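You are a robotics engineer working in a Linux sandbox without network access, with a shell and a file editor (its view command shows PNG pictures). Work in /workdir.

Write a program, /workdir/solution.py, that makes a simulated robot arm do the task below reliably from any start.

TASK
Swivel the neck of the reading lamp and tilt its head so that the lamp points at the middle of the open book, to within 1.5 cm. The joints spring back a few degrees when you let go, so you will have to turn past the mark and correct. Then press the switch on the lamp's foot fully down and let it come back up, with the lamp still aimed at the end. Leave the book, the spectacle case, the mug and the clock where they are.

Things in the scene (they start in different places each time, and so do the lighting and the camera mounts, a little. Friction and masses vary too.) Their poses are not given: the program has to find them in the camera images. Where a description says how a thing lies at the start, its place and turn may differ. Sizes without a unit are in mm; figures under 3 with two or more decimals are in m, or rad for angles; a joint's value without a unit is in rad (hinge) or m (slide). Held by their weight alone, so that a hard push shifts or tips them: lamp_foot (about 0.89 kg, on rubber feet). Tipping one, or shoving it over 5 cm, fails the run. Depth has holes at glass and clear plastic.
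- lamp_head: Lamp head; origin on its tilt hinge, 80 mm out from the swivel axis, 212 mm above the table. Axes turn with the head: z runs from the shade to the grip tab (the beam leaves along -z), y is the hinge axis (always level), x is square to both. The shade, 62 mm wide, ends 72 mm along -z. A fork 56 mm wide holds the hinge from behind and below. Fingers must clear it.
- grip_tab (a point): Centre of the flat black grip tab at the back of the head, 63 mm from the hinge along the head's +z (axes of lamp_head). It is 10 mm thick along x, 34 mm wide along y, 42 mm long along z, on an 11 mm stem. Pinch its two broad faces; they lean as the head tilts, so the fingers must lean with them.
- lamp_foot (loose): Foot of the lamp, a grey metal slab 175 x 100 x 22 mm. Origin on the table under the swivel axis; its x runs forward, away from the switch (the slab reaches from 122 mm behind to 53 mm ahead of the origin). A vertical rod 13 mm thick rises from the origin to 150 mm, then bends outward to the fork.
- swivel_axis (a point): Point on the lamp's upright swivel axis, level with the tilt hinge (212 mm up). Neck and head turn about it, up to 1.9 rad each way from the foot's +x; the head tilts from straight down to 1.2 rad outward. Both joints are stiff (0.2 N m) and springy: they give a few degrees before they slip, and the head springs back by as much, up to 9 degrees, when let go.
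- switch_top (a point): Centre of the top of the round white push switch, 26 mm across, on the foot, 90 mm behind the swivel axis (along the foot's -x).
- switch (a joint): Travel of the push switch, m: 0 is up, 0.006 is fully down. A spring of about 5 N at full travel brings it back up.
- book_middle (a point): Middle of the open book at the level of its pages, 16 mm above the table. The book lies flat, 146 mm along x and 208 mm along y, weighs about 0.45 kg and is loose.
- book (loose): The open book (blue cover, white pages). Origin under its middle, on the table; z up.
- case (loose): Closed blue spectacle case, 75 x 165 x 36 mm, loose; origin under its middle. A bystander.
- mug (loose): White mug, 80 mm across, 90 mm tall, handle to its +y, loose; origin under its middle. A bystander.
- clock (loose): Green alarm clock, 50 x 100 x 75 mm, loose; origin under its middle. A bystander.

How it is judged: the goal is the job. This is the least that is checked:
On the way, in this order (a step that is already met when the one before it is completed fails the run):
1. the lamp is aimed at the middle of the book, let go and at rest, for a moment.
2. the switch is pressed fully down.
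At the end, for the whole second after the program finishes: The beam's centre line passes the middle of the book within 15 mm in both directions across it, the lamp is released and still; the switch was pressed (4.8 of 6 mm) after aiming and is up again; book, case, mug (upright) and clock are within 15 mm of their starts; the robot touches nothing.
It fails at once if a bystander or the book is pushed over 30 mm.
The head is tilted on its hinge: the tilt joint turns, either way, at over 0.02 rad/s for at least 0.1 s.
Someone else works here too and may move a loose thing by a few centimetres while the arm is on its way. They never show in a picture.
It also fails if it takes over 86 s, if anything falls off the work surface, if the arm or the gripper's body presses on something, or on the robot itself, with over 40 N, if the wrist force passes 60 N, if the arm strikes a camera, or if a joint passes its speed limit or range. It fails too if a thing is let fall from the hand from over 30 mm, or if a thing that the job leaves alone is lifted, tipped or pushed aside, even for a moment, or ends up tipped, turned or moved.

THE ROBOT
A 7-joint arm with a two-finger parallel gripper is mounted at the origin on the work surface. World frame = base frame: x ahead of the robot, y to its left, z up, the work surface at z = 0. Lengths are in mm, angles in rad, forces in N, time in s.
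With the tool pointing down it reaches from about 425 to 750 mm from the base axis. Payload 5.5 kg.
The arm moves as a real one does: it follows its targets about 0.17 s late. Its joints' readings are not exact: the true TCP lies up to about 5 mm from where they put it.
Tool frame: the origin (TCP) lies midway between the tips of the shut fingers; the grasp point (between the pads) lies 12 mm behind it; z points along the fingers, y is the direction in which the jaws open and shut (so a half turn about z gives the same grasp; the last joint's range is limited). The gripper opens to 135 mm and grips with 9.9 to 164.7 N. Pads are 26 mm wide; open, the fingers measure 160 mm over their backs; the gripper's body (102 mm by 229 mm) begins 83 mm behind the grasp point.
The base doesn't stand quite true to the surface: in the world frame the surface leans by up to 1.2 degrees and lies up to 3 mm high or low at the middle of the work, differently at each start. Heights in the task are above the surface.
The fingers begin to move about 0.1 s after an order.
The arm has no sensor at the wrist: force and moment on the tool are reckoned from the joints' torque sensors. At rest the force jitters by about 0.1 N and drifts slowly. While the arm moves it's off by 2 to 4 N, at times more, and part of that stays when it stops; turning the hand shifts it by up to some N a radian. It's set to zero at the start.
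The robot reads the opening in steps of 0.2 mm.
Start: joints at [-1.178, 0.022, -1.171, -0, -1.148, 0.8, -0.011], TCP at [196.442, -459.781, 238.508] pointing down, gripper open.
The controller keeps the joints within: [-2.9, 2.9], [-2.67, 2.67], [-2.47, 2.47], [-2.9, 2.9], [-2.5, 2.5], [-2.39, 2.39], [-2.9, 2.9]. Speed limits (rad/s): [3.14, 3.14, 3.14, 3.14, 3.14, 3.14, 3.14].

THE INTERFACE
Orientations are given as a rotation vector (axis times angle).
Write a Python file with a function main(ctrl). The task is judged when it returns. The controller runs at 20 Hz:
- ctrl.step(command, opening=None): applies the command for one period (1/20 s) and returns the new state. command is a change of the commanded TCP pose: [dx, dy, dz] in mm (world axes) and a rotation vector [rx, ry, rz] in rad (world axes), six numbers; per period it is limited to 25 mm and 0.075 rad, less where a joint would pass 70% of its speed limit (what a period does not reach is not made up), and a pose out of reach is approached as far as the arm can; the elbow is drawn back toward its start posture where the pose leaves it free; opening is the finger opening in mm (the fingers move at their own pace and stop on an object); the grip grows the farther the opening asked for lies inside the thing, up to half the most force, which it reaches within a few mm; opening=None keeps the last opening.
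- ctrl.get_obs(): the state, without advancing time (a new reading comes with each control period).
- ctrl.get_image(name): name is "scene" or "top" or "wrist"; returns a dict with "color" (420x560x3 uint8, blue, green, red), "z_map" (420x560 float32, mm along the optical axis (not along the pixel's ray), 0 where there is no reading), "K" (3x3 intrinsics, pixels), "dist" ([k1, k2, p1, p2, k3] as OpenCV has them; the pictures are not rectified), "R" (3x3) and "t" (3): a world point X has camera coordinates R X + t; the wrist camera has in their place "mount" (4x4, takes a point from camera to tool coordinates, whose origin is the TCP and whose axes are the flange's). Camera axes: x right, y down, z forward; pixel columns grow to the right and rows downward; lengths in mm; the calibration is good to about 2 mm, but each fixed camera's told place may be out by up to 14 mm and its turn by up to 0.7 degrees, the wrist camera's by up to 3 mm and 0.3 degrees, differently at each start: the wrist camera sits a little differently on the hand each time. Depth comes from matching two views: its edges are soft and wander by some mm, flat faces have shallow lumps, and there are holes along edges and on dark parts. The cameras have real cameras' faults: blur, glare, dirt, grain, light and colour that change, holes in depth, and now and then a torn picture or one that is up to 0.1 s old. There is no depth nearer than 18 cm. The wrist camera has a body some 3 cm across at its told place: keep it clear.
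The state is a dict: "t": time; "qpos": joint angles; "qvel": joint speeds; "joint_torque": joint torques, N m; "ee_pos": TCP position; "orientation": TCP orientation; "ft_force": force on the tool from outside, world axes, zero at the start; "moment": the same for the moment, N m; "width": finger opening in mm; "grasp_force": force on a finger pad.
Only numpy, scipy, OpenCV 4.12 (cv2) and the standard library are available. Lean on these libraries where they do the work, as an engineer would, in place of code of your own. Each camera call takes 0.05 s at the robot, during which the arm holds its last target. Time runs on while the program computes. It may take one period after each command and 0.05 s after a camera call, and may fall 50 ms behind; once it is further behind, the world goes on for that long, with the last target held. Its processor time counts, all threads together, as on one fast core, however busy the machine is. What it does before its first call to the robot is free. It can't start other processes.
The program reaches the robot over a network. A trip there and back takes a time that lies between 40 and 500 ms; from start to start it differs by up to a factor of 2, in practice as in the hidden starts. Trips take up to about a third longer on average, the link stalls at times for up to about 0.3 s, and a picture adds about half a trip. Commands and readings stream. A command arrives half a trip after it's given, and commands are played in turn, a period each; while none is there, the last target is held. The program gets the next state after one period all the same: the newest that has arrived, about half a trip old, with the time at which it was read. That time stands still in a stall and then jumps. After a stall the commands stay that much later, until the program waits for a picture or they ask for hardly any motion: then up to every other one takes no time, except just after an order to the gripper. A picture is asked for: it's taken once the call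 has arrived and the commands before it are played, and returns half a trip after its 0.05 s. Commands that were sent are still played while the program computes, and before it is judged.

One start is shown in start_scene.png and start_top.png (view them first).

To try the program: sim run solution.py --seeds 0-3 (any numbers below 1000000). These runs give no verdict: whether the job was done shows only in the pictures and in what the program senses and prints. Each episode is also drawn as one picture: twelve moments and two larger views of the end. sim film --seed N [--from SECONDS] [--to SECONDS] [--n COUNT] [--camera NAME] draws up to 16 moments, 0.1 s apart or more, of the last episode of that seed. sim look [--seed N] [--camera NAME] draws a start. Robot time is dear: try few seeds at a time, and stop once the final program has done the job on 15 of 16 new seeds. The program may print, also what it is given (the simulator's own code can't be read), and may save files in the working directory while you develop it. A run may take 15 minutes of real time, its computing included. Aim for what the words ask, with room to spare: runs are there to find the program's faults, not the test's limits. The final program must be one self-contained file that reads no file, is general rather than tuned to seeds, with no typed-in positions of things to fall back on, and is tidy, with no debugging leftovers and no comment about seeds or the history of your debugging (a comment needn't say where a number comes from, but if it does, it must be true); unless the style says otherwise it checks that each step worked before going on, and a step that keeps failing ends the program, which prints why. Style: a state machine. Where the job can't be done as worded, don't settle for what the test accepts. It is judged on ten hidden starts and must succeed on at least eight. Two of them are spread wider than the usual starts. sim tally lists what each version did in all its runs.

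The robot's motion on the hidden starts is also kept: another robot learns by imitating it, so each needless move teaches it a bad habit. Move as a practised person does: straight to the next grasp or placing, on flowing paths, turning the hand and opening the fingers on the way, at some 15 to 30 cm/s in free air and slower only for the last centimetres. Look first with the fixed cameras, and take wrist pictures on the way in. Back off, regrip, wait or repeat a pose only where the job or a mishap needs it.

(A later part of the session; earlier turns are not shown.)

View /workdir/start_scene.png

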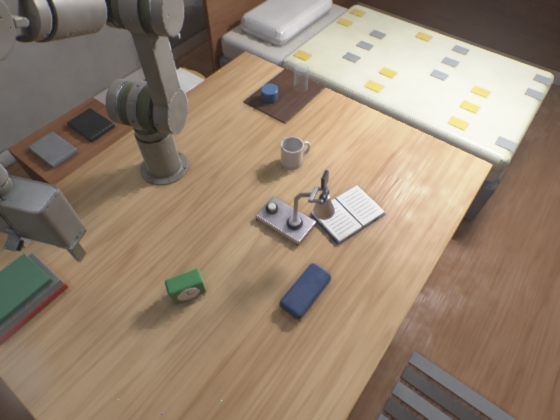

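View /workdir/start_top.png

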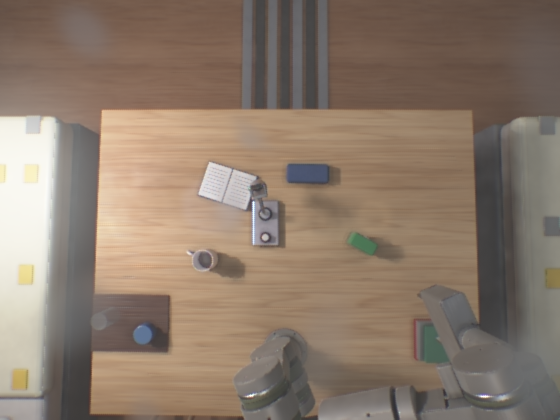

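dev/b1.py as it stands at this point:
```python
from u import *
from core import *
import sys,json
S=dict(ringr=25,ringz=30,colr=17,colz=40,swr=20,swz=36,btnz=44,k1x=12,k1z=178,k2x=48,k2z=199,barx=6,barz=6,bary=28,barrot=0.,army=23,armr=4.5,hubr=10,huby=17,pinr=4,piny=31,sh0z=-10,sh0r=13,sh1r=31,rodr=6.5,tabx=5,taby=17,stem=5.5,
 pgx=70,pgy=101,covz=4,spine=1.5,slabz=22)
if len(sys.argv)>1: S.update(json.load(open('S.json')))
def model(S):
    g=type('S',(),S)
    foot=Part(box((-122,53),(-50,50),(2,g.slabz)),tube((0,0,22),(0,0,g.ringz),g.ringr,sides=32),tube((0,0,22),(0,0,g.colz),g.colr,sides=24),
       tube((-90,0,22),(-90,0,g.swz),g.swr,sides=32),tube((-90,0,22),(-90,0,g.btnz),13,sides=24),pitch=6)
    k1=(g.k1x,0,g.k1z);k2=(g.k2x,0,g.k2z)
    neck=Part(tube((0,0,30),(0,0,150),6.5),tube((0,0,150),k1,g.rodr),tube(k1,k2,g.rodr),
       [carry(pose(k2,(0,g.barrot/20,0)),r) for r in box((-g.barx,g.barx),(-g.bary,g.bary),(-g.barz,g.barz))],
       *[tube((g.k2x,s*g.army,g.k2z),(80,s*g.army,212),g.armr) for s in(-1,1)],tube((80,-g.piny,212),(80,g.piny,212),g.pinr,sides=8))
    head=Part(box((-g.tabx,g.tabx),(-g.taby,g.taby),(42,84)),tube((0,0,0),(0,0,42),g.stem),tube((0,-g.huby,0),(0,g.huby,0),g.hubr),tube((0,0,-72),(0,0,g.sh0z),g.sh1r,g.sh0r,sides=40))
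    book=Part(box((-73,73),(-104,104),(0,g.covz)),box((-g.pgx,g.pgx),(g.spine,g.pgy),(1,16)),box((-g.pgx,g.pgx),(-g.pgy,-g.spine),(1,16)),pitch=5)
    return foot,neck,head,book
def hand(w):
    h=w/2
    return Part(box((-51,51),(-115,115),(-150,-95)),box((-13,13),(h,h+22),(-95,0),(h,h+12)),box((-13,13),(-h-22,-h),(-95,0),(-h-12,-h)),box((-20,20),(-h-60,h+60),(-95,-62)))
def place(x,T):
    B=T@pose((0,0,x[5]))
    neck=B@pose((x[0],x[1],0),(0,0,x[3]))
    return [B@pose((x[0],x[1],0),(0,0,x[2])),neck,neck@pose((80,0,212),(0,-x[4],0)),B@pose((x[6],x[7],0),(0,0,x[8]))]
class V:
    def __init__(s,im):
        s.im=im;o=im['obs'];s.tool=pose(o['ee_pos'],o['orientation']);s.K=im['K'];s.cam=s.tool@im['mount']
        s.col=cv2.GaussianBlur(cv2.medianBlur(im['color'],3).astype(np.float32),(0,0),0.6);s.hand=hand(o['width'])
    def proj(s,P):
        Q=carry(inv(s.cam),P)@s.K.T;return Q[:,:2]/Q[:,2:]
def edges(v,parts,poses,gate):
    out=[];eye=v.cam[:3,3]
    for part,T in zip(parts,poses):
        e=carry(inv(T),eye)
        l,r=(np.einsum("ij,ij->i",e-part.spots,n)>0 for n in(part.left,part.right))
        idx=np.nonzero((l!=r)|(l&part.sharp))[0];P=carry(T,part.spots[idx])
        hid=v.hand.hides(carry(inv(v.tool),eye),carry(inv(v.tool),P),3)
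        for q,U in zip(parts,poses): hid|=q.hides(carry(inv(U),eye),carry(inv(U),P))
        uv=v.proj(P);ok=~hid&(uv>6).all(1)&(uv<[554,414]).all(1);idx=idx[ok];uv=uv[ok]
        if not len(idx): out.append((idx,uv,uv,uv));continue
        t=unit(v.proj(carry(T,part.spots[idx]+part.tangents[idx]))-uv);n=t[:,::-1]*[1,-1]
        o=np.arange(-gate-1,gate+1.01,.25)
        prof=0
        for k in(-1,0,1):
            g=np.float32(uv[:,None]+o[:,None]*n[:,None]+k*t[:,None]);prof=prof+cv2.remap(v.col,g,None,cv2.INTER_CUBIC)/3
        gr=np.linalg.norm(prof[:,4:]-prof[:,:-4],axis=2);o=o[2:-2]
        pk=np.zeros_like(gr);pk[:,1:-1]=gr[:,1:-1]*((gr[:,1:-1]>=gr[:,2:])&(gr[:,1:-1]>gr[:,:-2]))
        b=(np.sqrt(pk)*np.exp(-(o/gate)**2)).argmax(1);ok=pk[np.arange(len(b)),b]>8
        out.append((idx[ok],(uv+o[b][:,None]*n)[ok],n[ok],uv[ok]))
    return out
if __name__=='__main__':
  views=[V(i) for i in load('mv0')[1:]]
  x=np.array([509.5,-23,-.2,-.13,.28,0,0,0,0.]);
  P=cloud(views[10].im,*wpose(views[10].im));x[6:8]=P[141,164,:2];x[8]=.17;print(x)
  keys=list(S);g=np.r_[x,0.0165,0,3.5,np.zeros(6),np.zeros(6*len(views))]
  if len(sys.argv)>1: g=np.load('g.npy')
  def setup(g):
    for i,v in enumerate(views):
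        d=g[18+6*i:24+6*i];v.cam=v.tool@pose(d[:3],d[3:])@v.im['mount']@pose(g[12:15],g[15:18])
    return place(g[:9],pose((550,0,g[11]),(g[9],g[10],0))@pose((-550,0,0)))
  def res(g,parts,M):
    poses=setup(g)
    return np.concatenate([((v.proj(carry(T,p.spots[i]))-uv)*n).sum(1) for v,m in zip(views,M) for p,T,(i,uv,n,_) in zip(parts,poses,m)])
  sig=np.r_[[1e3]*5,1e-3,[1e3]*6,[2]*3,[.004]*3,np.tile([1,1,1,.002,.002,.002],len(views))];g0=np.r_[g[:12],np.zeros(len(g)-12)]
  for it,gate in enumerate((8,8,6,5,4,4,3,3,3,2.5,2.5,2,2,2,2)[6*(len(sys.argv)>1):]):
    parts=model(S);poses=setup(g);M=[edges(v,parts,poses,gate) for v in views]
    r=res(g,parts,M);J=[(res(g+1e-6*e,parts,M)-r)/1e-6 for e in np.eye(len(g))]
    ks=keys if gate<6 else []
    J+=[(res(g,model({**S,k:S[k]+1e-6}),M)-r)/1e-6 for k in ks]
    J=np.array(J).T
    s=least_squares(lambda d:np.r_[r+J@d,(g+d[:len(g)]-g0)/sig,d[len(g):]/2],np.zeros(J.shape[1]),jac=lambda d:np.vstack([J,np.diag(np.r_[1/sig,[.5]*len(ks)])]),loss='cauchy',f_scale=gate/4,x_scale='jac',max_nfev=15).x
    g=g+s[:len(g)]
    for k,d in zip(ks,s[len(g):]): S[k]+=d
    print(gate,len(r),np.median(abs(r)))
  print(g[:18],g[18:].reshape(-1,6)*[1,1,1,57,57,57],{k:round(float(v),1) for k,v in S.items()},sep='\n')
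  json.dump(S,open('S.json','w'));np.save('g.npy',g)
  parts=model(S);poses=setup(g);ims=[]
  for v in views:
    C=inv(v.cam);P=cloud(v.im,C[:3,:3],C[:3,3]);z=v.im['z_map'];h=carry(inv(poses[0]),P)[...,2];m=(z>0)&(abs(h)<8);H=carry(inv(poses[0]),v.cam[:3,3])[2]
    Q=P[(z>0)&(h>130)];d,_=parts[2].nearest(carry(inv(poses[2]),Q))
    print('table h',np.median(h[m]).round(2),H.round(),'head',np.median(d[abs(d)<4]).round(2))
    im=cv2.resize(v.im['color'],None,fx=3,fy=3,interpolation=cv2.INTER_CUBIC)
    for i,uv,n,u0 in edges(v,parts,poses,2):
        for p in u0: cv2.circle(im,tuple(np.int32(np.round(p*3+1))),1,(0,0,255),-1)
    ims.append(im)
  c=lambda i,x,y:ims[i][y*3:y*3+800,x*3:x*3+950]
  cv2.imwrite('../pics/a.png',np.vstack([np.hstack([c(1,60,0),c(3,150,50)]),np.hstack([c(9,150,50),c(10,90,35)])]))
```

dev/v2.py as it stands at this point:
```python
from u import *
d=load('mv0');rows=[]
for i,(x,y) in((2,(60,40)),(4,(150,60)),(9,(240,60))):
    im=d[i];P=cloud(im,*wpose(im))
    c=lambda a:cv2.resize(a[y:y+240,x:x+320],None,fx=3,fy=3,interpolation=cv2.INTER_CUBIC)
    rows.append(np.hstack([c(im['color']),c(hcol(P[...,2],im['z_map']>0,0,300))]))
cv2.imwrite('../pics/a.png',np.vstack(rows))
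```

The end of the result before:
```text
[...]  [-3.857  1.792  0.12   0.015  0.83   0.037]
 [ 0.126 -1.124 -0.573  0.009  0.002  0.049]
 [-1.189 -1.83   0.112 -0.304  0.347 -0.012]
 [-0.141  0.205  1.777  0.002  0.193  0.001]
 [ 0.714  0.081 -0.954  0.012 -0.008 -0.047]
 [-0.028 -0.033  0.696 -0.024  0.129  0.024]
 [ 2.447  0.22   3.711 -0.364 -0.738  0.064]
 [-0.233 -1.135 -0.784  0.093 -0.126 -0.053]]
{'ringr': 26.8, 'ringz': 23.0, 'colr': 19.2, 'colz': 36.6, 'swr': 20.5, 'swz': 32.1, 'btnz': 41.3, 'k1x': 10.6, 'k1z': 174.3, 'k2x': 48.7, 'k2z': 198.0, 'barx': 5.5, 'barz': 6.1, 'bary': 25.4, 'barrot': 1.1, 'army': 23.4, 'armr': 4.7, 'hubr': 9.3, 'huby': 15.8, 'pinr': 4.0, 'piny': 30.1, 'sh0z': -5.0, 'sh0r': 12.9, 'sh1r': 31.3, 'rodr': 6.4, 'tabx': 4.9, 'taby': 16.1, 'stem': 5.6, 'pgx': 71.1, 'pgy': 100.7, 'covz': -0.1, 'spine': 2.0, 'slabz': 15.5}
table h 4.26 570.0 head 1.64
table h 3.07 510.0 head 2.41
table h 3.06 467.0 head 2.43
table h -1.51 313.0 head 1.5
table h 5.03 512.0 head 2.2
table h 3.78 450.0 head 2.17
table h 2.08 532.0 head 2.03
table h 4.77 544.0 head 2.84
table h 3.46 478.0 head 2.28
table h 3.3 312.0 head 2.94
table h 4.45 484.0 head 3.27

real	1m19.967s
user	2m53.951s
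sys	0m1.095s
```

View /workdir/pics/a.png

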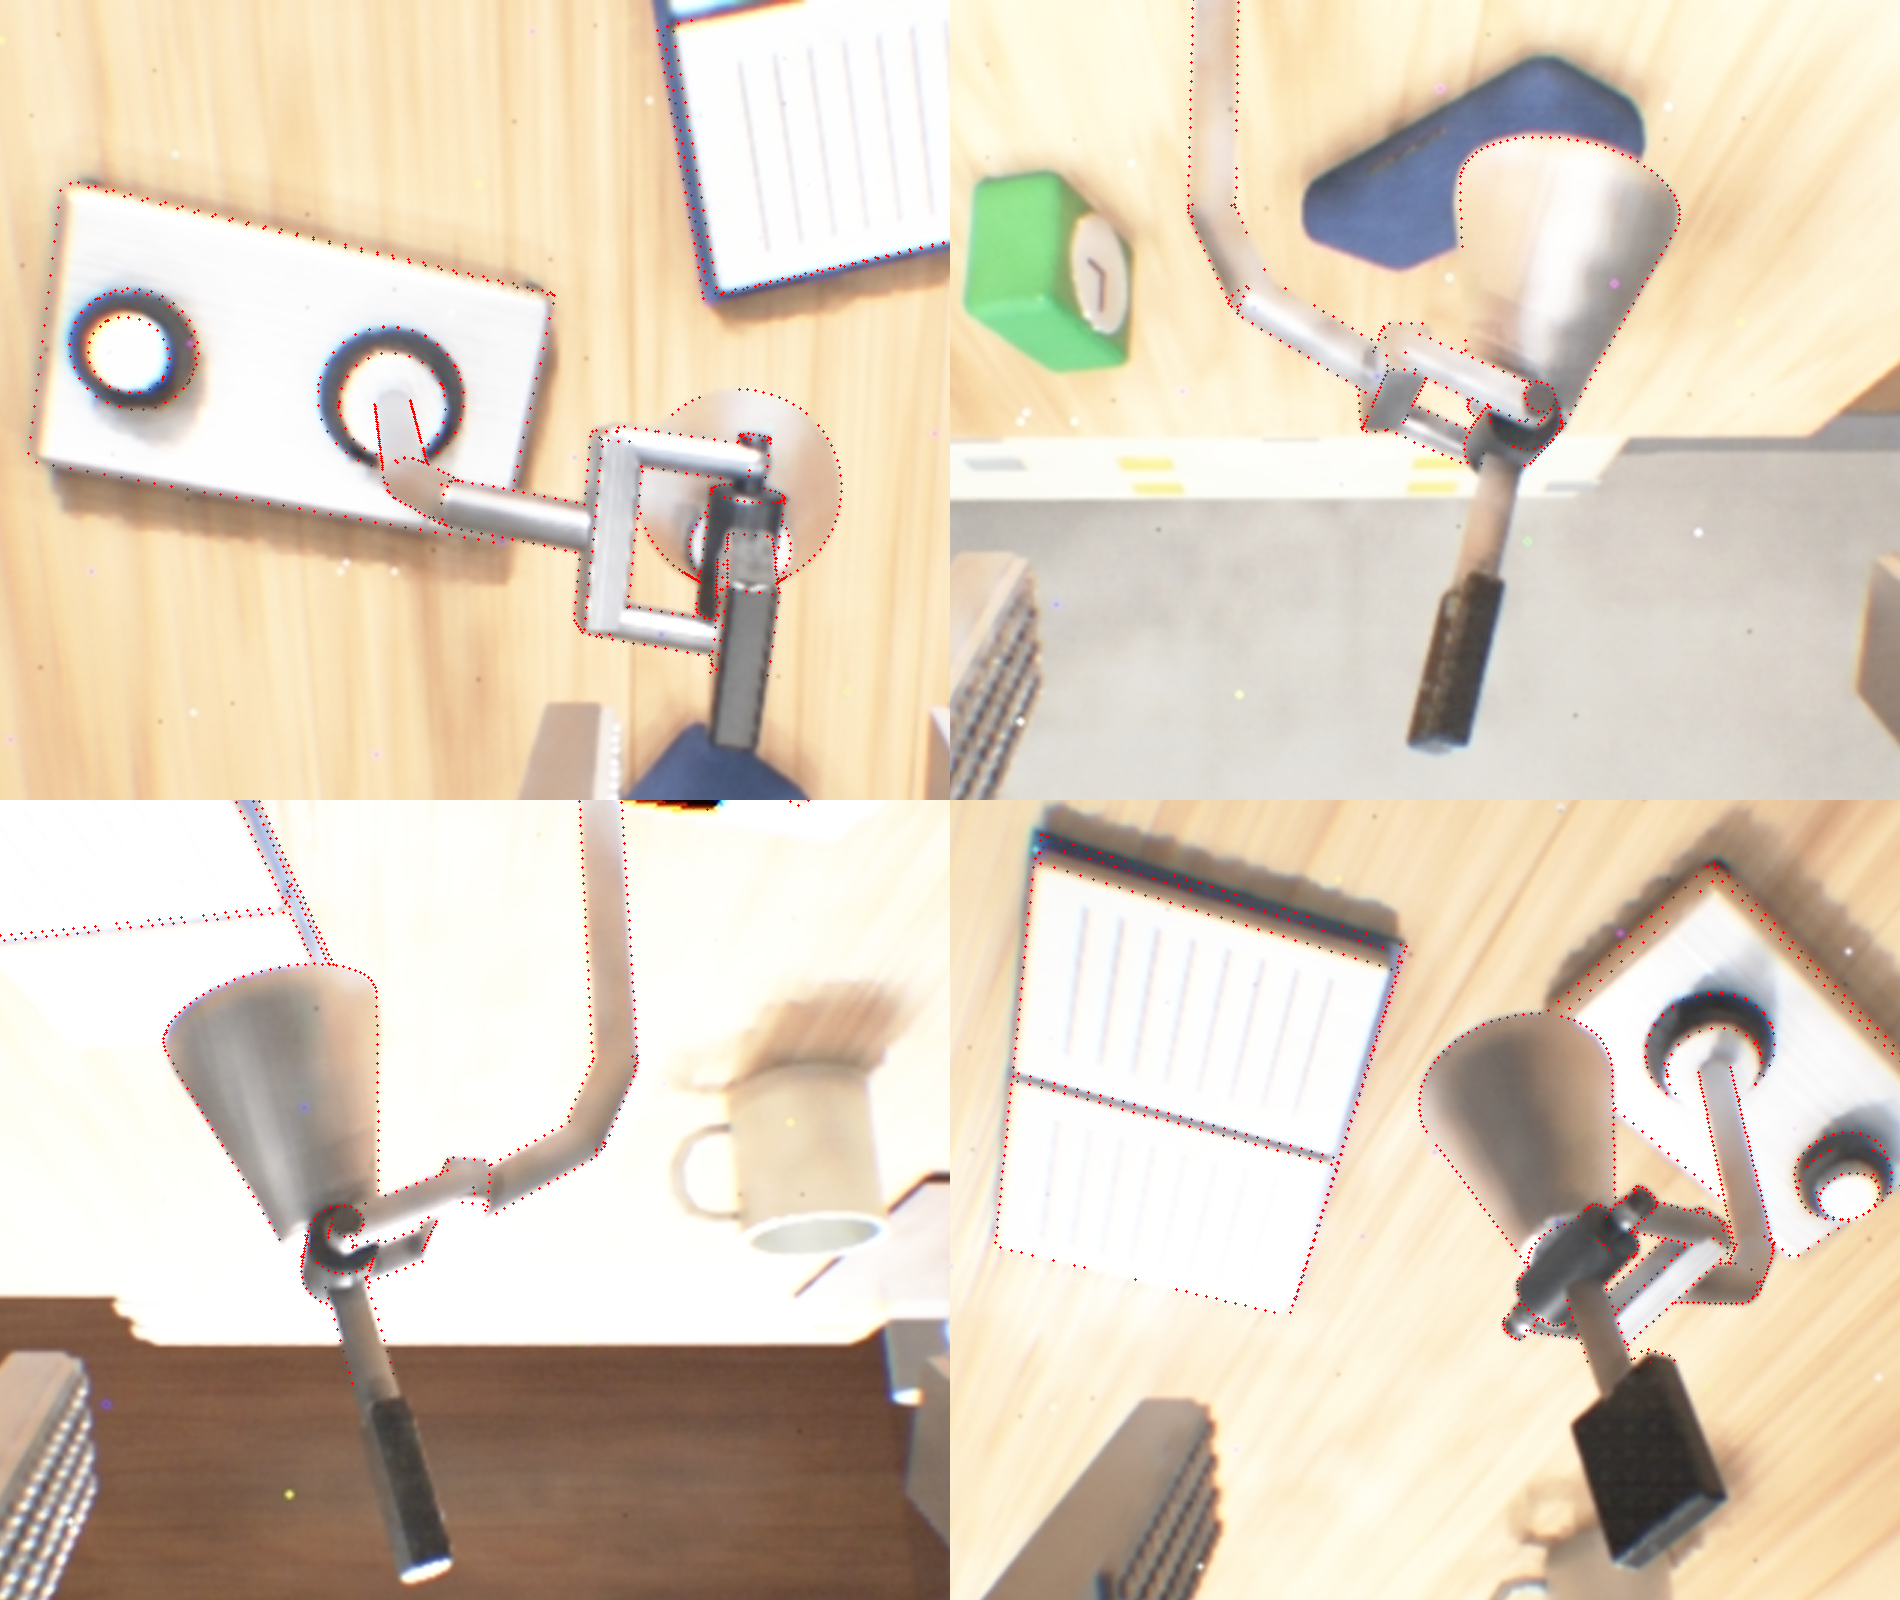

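```bash
cd /workdir/dev; python3 - <<'E'
s=open('b1.py').read()
a=s.index("    s=least_squares(");b=s.index("    g=g+s[")
s=s[:a]+"""    pr=np.r_[1/sig,[.5]*len(ks)]**2*8;off=np.r_[g-g0,np.zeros(len(ks))];s=np.zeros(J.shape[1])
    for _ in range(10):
        w=1/(1+((r+J@s)/(gate/3))**2);s=-np.linalg.solve((J.T*w)@J+np.diag(pr),(J.T*w)@r+pr*off)
"""+s[b:]
s=s.replace("ok=pk[np.arange(len(b)),b]>8","ok=pk[np.arange(len(b)),b]>(8 if gate>1 else -1)").replace("edges(v,parts,poses,2):","edges(v,parts,poses,1):")
s=s.replace("x=np.array([509.5,-23,-.2,-.13,.28,","x=np.array([509.5,-23,-.24,-.10,.265,")
s=s.replace("keys=list(S)","keys=[k for k in S if k not in('slabz','covz','tabx','taby')]").replace("k1x=12,k1z=178","k1x=10.5,k1z=175").replace("sh0z=-10","sh0z=-6").replace("colr=17","colr=19").replace("bary=28","bary=26").replace("(8,8,6,5,4,4,3,3,3,2.5,2.5,2,2,2,2)","(10,10,8,8,6,6,5,4,4,3,3,3,2.5,2.5,2,2)")
open('b1.py','w').write(s)
E
export OMP_NUM_THREADS=1 OPENBLAS_NUM_THREADS=1; time python3 b1.py
```

View /workdir/pics/a.png

```text
[509.5   -23.     -0.24   -0.1     0.265   0.    685.268 126.251   0.17 ]
10 8273 1.7499999999999984
10 8683 0.9999999999999987
8 8724 0.7500000000000113
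8 8711 0.7500000000000087
6 8663 0.7499999999999996
6 8650 0.7499999999999987
5 8621 0.7499999999999973
4 8494 0.5000000000000078
4 8547 0.5000000000000033
3 8449 0.500000000000001
3 8409 0.49999999999999967
3 8377 0.49999999999999944
2.5 8281 0.499999999999999
2.5 8262 0.499999999999997
2 8064 0.4999999999999949
2 8071 0.49999999999999256
[508.59  -20.582  -0.241  -0.106   0.28   -0.    684.94  125.627   0.194   0.016   0.004   3.31   -0.659  -2.268  -1.209  -0.      0.002  -0.   ]
[[ 0.144 -0.711  0.248 -0.017  0.005  0.02 ]
 [ 0.088 -0.341  0.461 -0.028 -0.01  -0.008]
 [ 0.022  0.535  0.01   0.01  -0.034  0.01 ]
 [-1.209  1.668 -0.637 -0.045 -0.048 -0.011]
 [ 0.135 -0.72  -0.031  0.07  -0.006 -0.001]
 [ 0.198 -0.59   0.027 -0.007  0.038  0.006]
 [ 0.282  0.257 -0.002 -0.003  0.024 -0.017]
 [ 0.209  0.36  -0.444 -0.003  0.016  0.003]
 [ 0.298 -0.002 -0.296 -0.046  0.017  0.01 ]
 [ 1.086  0.581  1.145 -0.075 -0.044 -0.008]
 [-0.622 -1.2   -0.61   0.108  0.017 -0.019]]
{'ringr': 26.6, 'ringz': 24.1, 'colr': 19.0, 'colz': 38.6, 'swr': 20.4, 'swz': 32.2, 'btnz': 41.5, 'k1x': 11.1, 'k1z': 174.8, 'k2x': 48.9, 'k2z': 198.1, 'barx': 5.3, 'barz': 6.2, 'bary': 25.1, 'barrot': 0.8, 'army': 23.1, 'armr': 4.6, 'hubr': 9.2, 'huby': 15.7, 'pinr': 4.1, 'piny': 29.7, 'sh0z': -3.8, 'sh0r': 12.6, 'sh1r': 30.9, 'rodr': 6.3, 'tabx': 5.0, 'taby': 17.0, 'stem': 5.4, 'pgx': 70.0, 'pgy': 99.2, 'covz': 4.0, 'spine': 2.0, 'slabz': 22.0}
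table h 0.7 567.0 head 0.49
table h 0.43 508.0 head 0.89
table h -0.63 466.0 head 0.04
table h -0.57 309.0 head -1.03
table h 1.98 510.0 head 1.16
table h 1.02 448.0 head 0.87
table h 0.66 531.0 head 1.25
table h 1.46 540.0 head 1.33
table h 0.91 476.0 head 1.01
table h 1.78 316.0 head 2.8
table h 1.7 480.0 head 2.26

real	0m40.938s
user	0m40.334s
sys	0m0.392s
```

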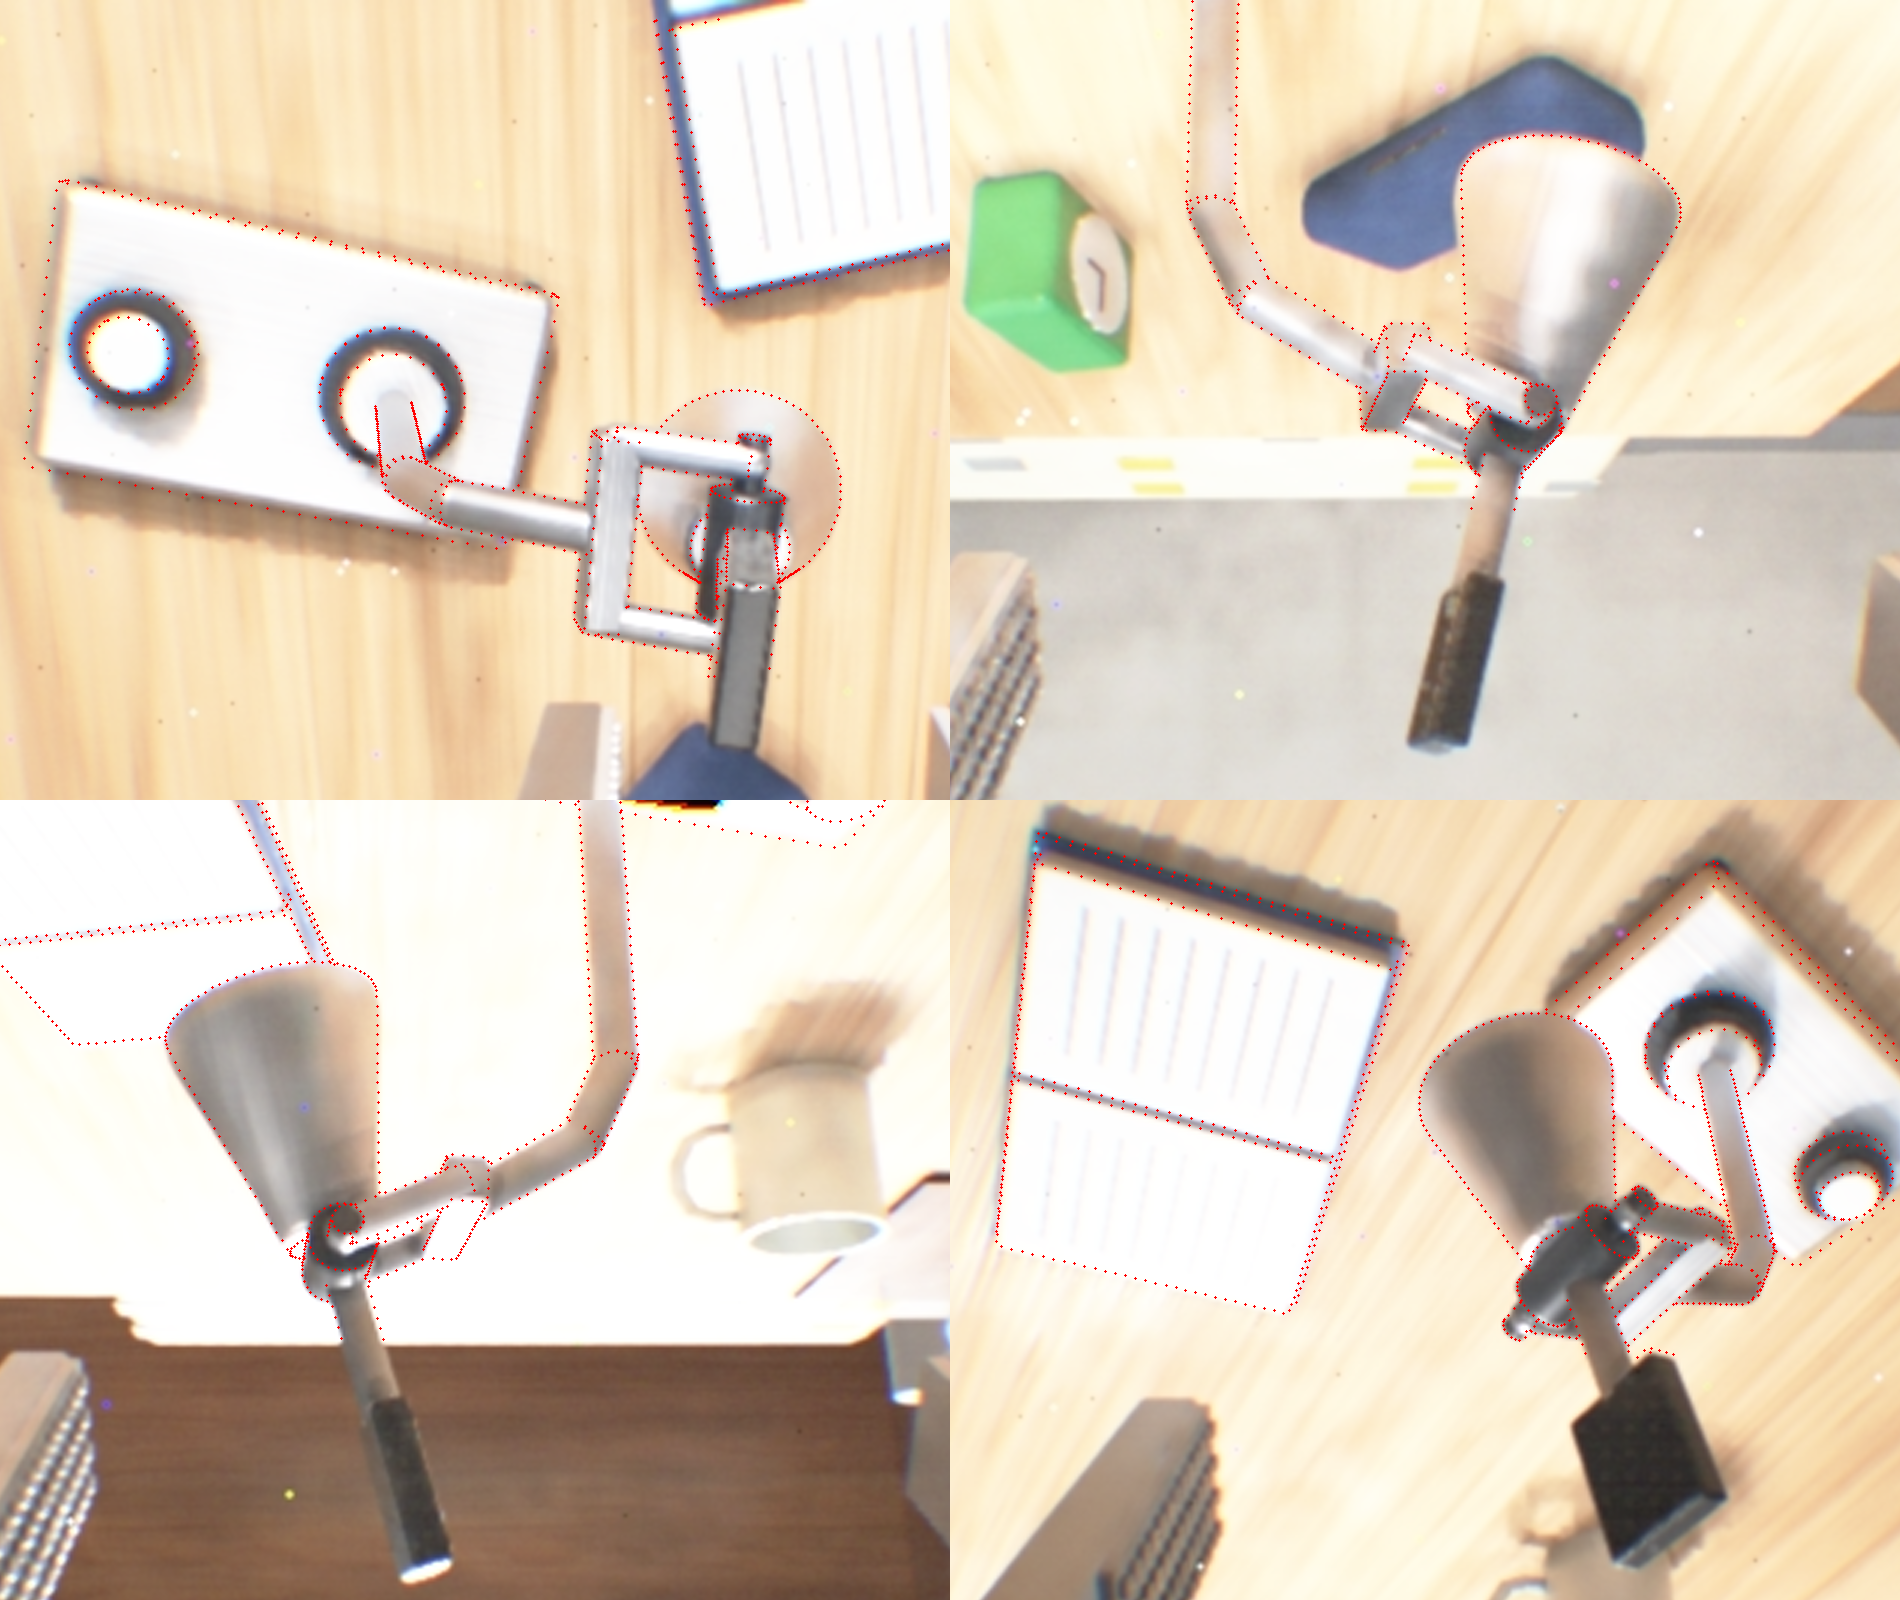

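```bash
cd /workdir/dev; python3 - <<'E'
import json
s=open('b1.py').read()
s=s.replace("box((-51,51),(-115,115),(-150,-95))","box((-28,28),(-115,115),(-100,-95))").replace(",box((-20,20),(-h-60,h+60),(-95,-62))","")
s=s.replace("slabz=22)","slabz=22,sx0=-119,sx1=50,sy=47,sh1z=-64,sh2r=30.5,ringr2=25)").replace("box((-122,53),(-50,50),(2,g.slabz))","box((g.sx0,g.sx1),(-g.sy,g.sy),(2,g.slabz))")
s=s.replace("tube((0,0,-72),(0,0,g.sh0z),g.sh1r,g.sh0r,sides=40)","tube((0,0,-72),(0,0,g.sh1z),g.sh1r,g.sh2r,sides=40),tube((0,0,g.sh1z),(0,0,g.sh0z),g.sh2r,g.sh0r,sides=40)")
s=s.replace("g.ringr,sides=32","g.ringr,g.ringr2,sides=32")
open('b1.py','w').write(s)
S=json.load(open('S.json'));S.update(ringz=29.1,sh0z=-6.1,sh2r=29.5);json.dump(S,open('S.json','w'))
E
export OMP_NUM_THREADS=1 OPENBLAS_NUM_THREADS=1; python3 b1.py c >/dev/null; python3 b1.py c
```

View /workdir/pics/a.png

```text
[509.5   -23.     -0.24   -0.1     0.265   0.    685.268 126.251   0.17 ]
5 10033 0.49999999999999667
4 9964 0.4999999999999987
4 9974 0.49999999999999845
3 9871 0.4999999999999969
3 9865 0.49999999999999534
3 9854 0.499999999999996
2.5 9760 0.49999999999999334
2.5 9779 0.4999999999999919
2 9644 0.49999999999998995
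2 9586 0.4999999999999901
[509.086 -20.158  -0.243  -0.103   0.275  -0.    684.532 125.446   0.196   0.019   0.002   3.25   -0.64   -2.036  -0.134   0.      0.002  -0.   ]
[[ 0.235 -0.561  0.233  0.017 -0.022 -0.023]
 [ 0.134 -0.235  0.245  0.002 -0.028 -0.044]
 [ 0.071  0.48  -0.318  0.    -0.031  0.009]
 [-1.393  1.736 -0.479 -0.05  -0.037  0.024]
 [ 0.088 -0.795 -0.021  0.052  0.014 -0.001]
 [ 0.37  -0.774 -0.129 -0.03   0.037  0.013]
 [ 0.215  0.119  0.21  -0.018  0.007  0.009]
 [ 0.233  0.237 -0.39   0.     0.047  0.001]
 [ 0.217  0.114 -0.035 -0.053  0.059  0.023]
 [ 1.128  0.65   1.337 -0.073 -0.061 -0.026]
 [-0.803 -1.129 -0.543  0.114 -0.003 -0.002]]
{'ringr': 25.8, 'ringz': 24.5, 'colr': 19.0, 'colz': 38.3, 'swr': 20.4, 'swz': 32.4, 'btnz': 42.2, 'k1x': 11.0, 'k1z': 175.2, 'k2x': 48.8, 'k2z': 198.4, 'barx': 5.3, 'barz': 6.0, 'bary': 25.0, 'barrot': 1.1, 'army': 23.1, 'armr': 4.6, 'hubr': 9.2, 'huby': 15.6, 'pinr': 4.0, 'piny': 29.6, 'sh0z': -4.0, 'sh0r': 12.4, 'sh1r': 29.6, 'rodr': 6.3, 'tabx': 5.0, 'taby': 17.0, 'stem': 5.4, 'pgx': 69.7, 'pgy': 99.0, 'covz': 4.0, 'spine': 1.9, 'slabz': 22.0, 'sx0': -117.5, 'sx1': 49.8, 'sy': 47.4, 'sh1z': -70.7, 'sh2r': 31.0, 'ringr2': 26.7}
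table h -0.01 566.0 head -0.03
table h -0.2 508.0 head 0.43
table h -0.64 465.0 head -0.52
table h -0.12 308.0 head -2.07
table h 1.25 510.0 head 0.74
table h 0.4 448.0 head 0.55
table h -0.21 531.0 head 0.75
table h 0.53 540.0 head 0.86
table h -0.09 476.0 head 0.5
table h 0.84 317.0 head 2.1
table h 0.84 480.0 head 1.31
```

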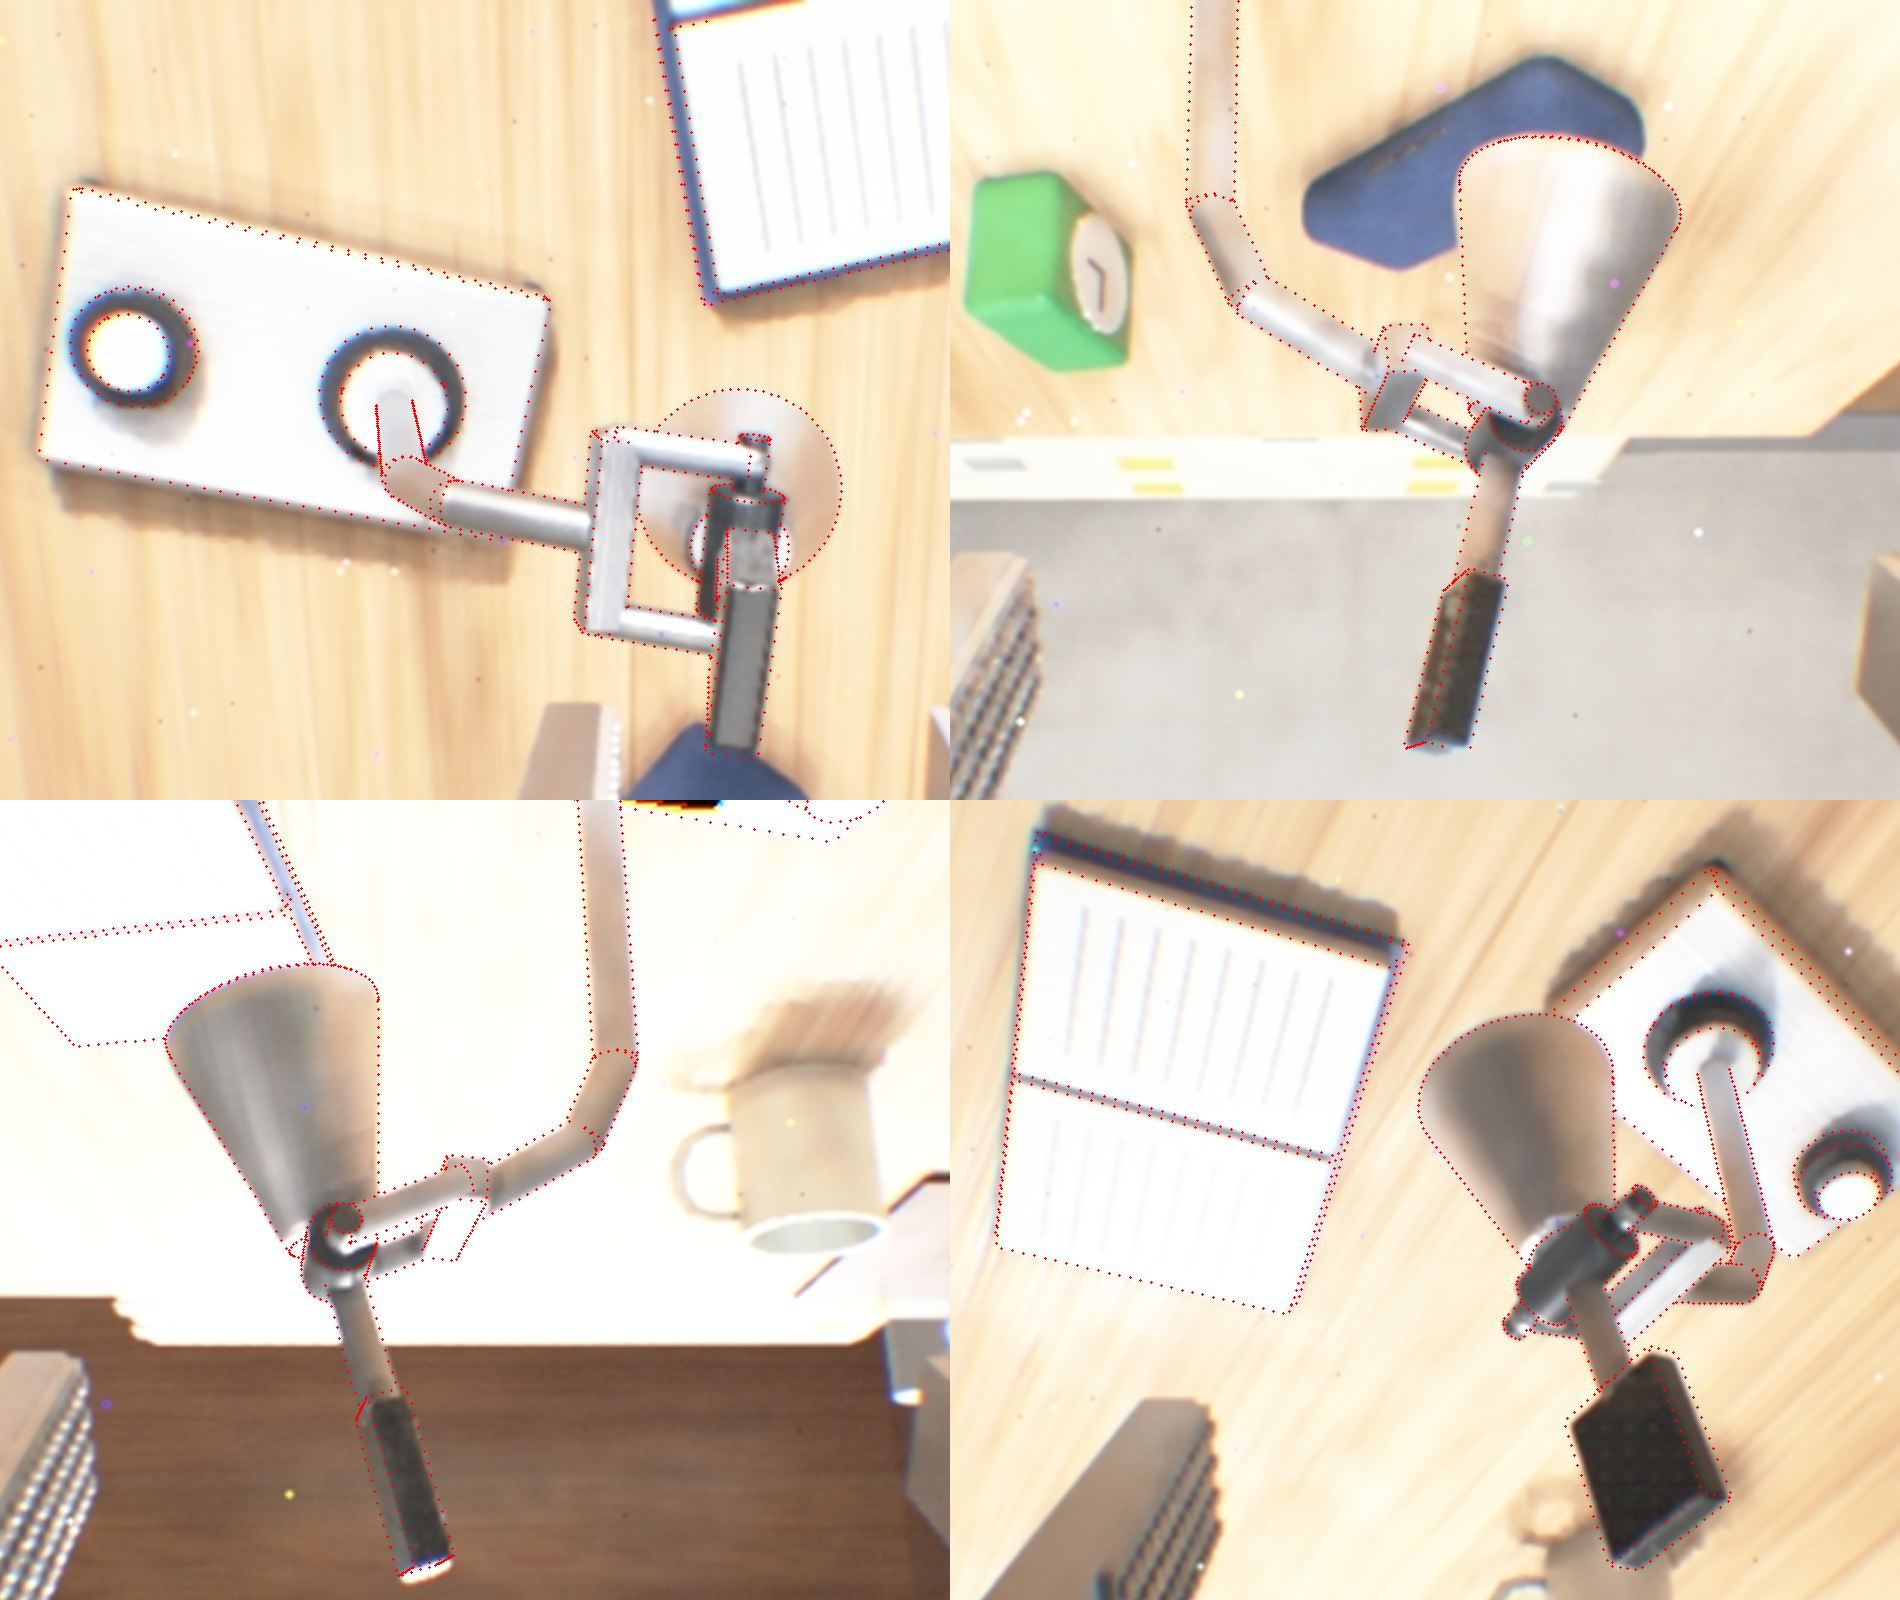

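```bash
cd /workdir/dev; cat > b2.py <<'E'
import sys; sys.argv=sys.argv[:1]
from b1 import *
F=dict(px=13.01,py0=0.01,py1=3.51,pz0=-45.1,pz1=-.51,fx=13.01,fo1=12.3,fo0=18.1,fi=3.6,fz1=0.01)
def hm(F,w):
    g=type('F',(),F);h=w/2;pr=[]
    for s in(-1,1):
        y=lambda a,b:tuple(sorted((s*(h+a),s*(h+b))))
        pr+=[box((-g.px,g.px),y(g.py0,g.py1),(g.pz0,g.pz1)),box((-g.fx,g.fx),y(g.fi,g.fo0),(-70,g.fz1),y(g.fi,g.fo1))]
    return Part(*pr,pitch=1.5)
mv=load('mv0')
ims=[(0,mv[i]) for i in(1,2,8,9,11)]+[(s,{**load(f'f{s}')['wrist'],'obs':load(f'f{s}')['obs']}) for s in range(12)]
views=[]
for s,im in ims:
    v=V(im);v.tool=np.eye(4);v.seed=s;v.w=im['obs']['width'];v.hand=Part(box((-28,28),(-115,115),(-100,-95)));v.col*=150/np.median(v.col);views.append(v)
print([v.w for v in views[:5]])
g=np.zeros(72);sig=np.tile([1.5]*3+[.002]*3,12);I=np.eye(4)
def setup(g):
    for v in views: d=g[6*v.seed:6*v.seed+6];v.cam=v.im['mount']@pose(d[:3],d[3:])
def mods(F):
    c={w:hm(F,w) for w in {v.w for v in views}};return [c[v.w] for v in views]
def res(g,ps,M):
    setup(g);return np.concatenate([((v.proj(p.spots[i])-uv)*n).sum(1) for v,p,(i,uv,n,_) in zip(views,ps,M)])
for gate in(10,10,8,6,5,5,4,4,3,3,3,2,2,2):
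    setup(g);ps=mods(F);M=[edges(v,[p],[I],gate)[0] for v,p in zip(views,ps)]
    r=res(g,ps,M);ks=list(F) if gate<7 else []
    J=np.array([(res(g+1e-6*e,ps,M)-r)/1e-6 for e in np.eye(72)]+[(res(g,mods({**F,k:F[k]+1e-6}),M)-r)/1e-6 for k in ks]).T
    pr=np.r_[1/sig,[.3]*len(ks)]**2*4;off=np.r_[g,np.zeros(len(ks))];s=np.zeros(J.shape[1])
    for _ in range(10):
        w=1/(1+((r+J@s)/(gate/3))**2);s=-np.linalg.solve((J.T*w)@J+np.diag(pr),(J.T*w)@r+pr*off)
    g=g+s[:72]
    for k,d in zip(ks,s[72:]):F[k]+=d
    print(gate,len(r),np.mean(abs(r)))
G=g.reshape(-1,6)*[1,1,1,57,57,57];print(G,G.mean(0),{k:round(float(v),1) for k,v in F.items()})
setup(g);ps=mods(F);o=[]
for k in(1,2,6,7,11):
    v=views[k];im=cv2.resize(np.uint8(np.clip(v.col,0,255)),None,fx=3,fy=3,interpolation=cv2.INTER_CUBIC)
    for p in edges(v,[ps[k]],[I],1)[0][3]: cv2.circle(im,tuple(np.int32(np.round(p*3+1))),1,(0,0,255),-1)
    o.append(im[670:1000])
cv2.imwrite('../pics/a.png',np.vstack(o))
E
export OMP_NUM_THREADS=1 OPENBLAS_NUM_THREADS=1; python3 b2.py
```

View /workdir/pics/a.png

```text
[135.031, 49.946000000000005, 0.442, 49.946000000000005, 135.031]
10 6010 3.4601497504159733
10 6366 1.8697376688658498
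8 6274 1.5043433216448836
6 6020 1.2691860465116276
5 5878 0.6352926165362364
5 5859 0.6211384195255162
4 4667 0.5477287336618819
4 4705 0.5509032943676936
3 4680 0.499946581196581
3 4696 0.49126916524701914
3 4695 0.49009584664536787
2 4569 0.431494856642591
2 5596 0.4286543959971407
2 5605 0.40615521855486164
[[-1.248 -1.383  0.925  0.008  0.194  0.04 ]
 [ 0.928 -1.023 -2.127  0.014  0.041 -0.001]
 [-0.384 -1.593 -0.522  0.031  0.005 -0.087]
 [ 0.063  0.386  1.41   0.014  0.035 -0.037]
 [ 0.014  1.611 -1.57  -0.012  0.042  0.022]
 [-0.495  2.552 -0.088 -0.037  0.002 -0.056]
 [-0.843 -0.047  1.72   0.026  0.007 -0.03 ]
 [ 0.76   0.307  0.875  0.03   0.029 -0.024]
 [ 1.059 -0.521  0.87   0.019  0.02  -0.093]
 [-1.184  0.379  0.713 -0.01  -0.018 -0.042]
 [ 1.709 -0.642 -1.91   0.024  0.083 -0.029]
 [-0.742 -1.518 -0.765  0.031 -0.017 -0.077]] [-0.03  -0.124 -0.039  0.012  0.035 -0.035] {'px': 12.0, 'py0': -0.4, 'py1': 2.7, 'pz0': -53.2, 'pz1': -1.6, 'fx': 12.3, 'fo1': 11.9, 'fo0': 14.9, 'fi': 2.5, 'fz1': 0.2}
```

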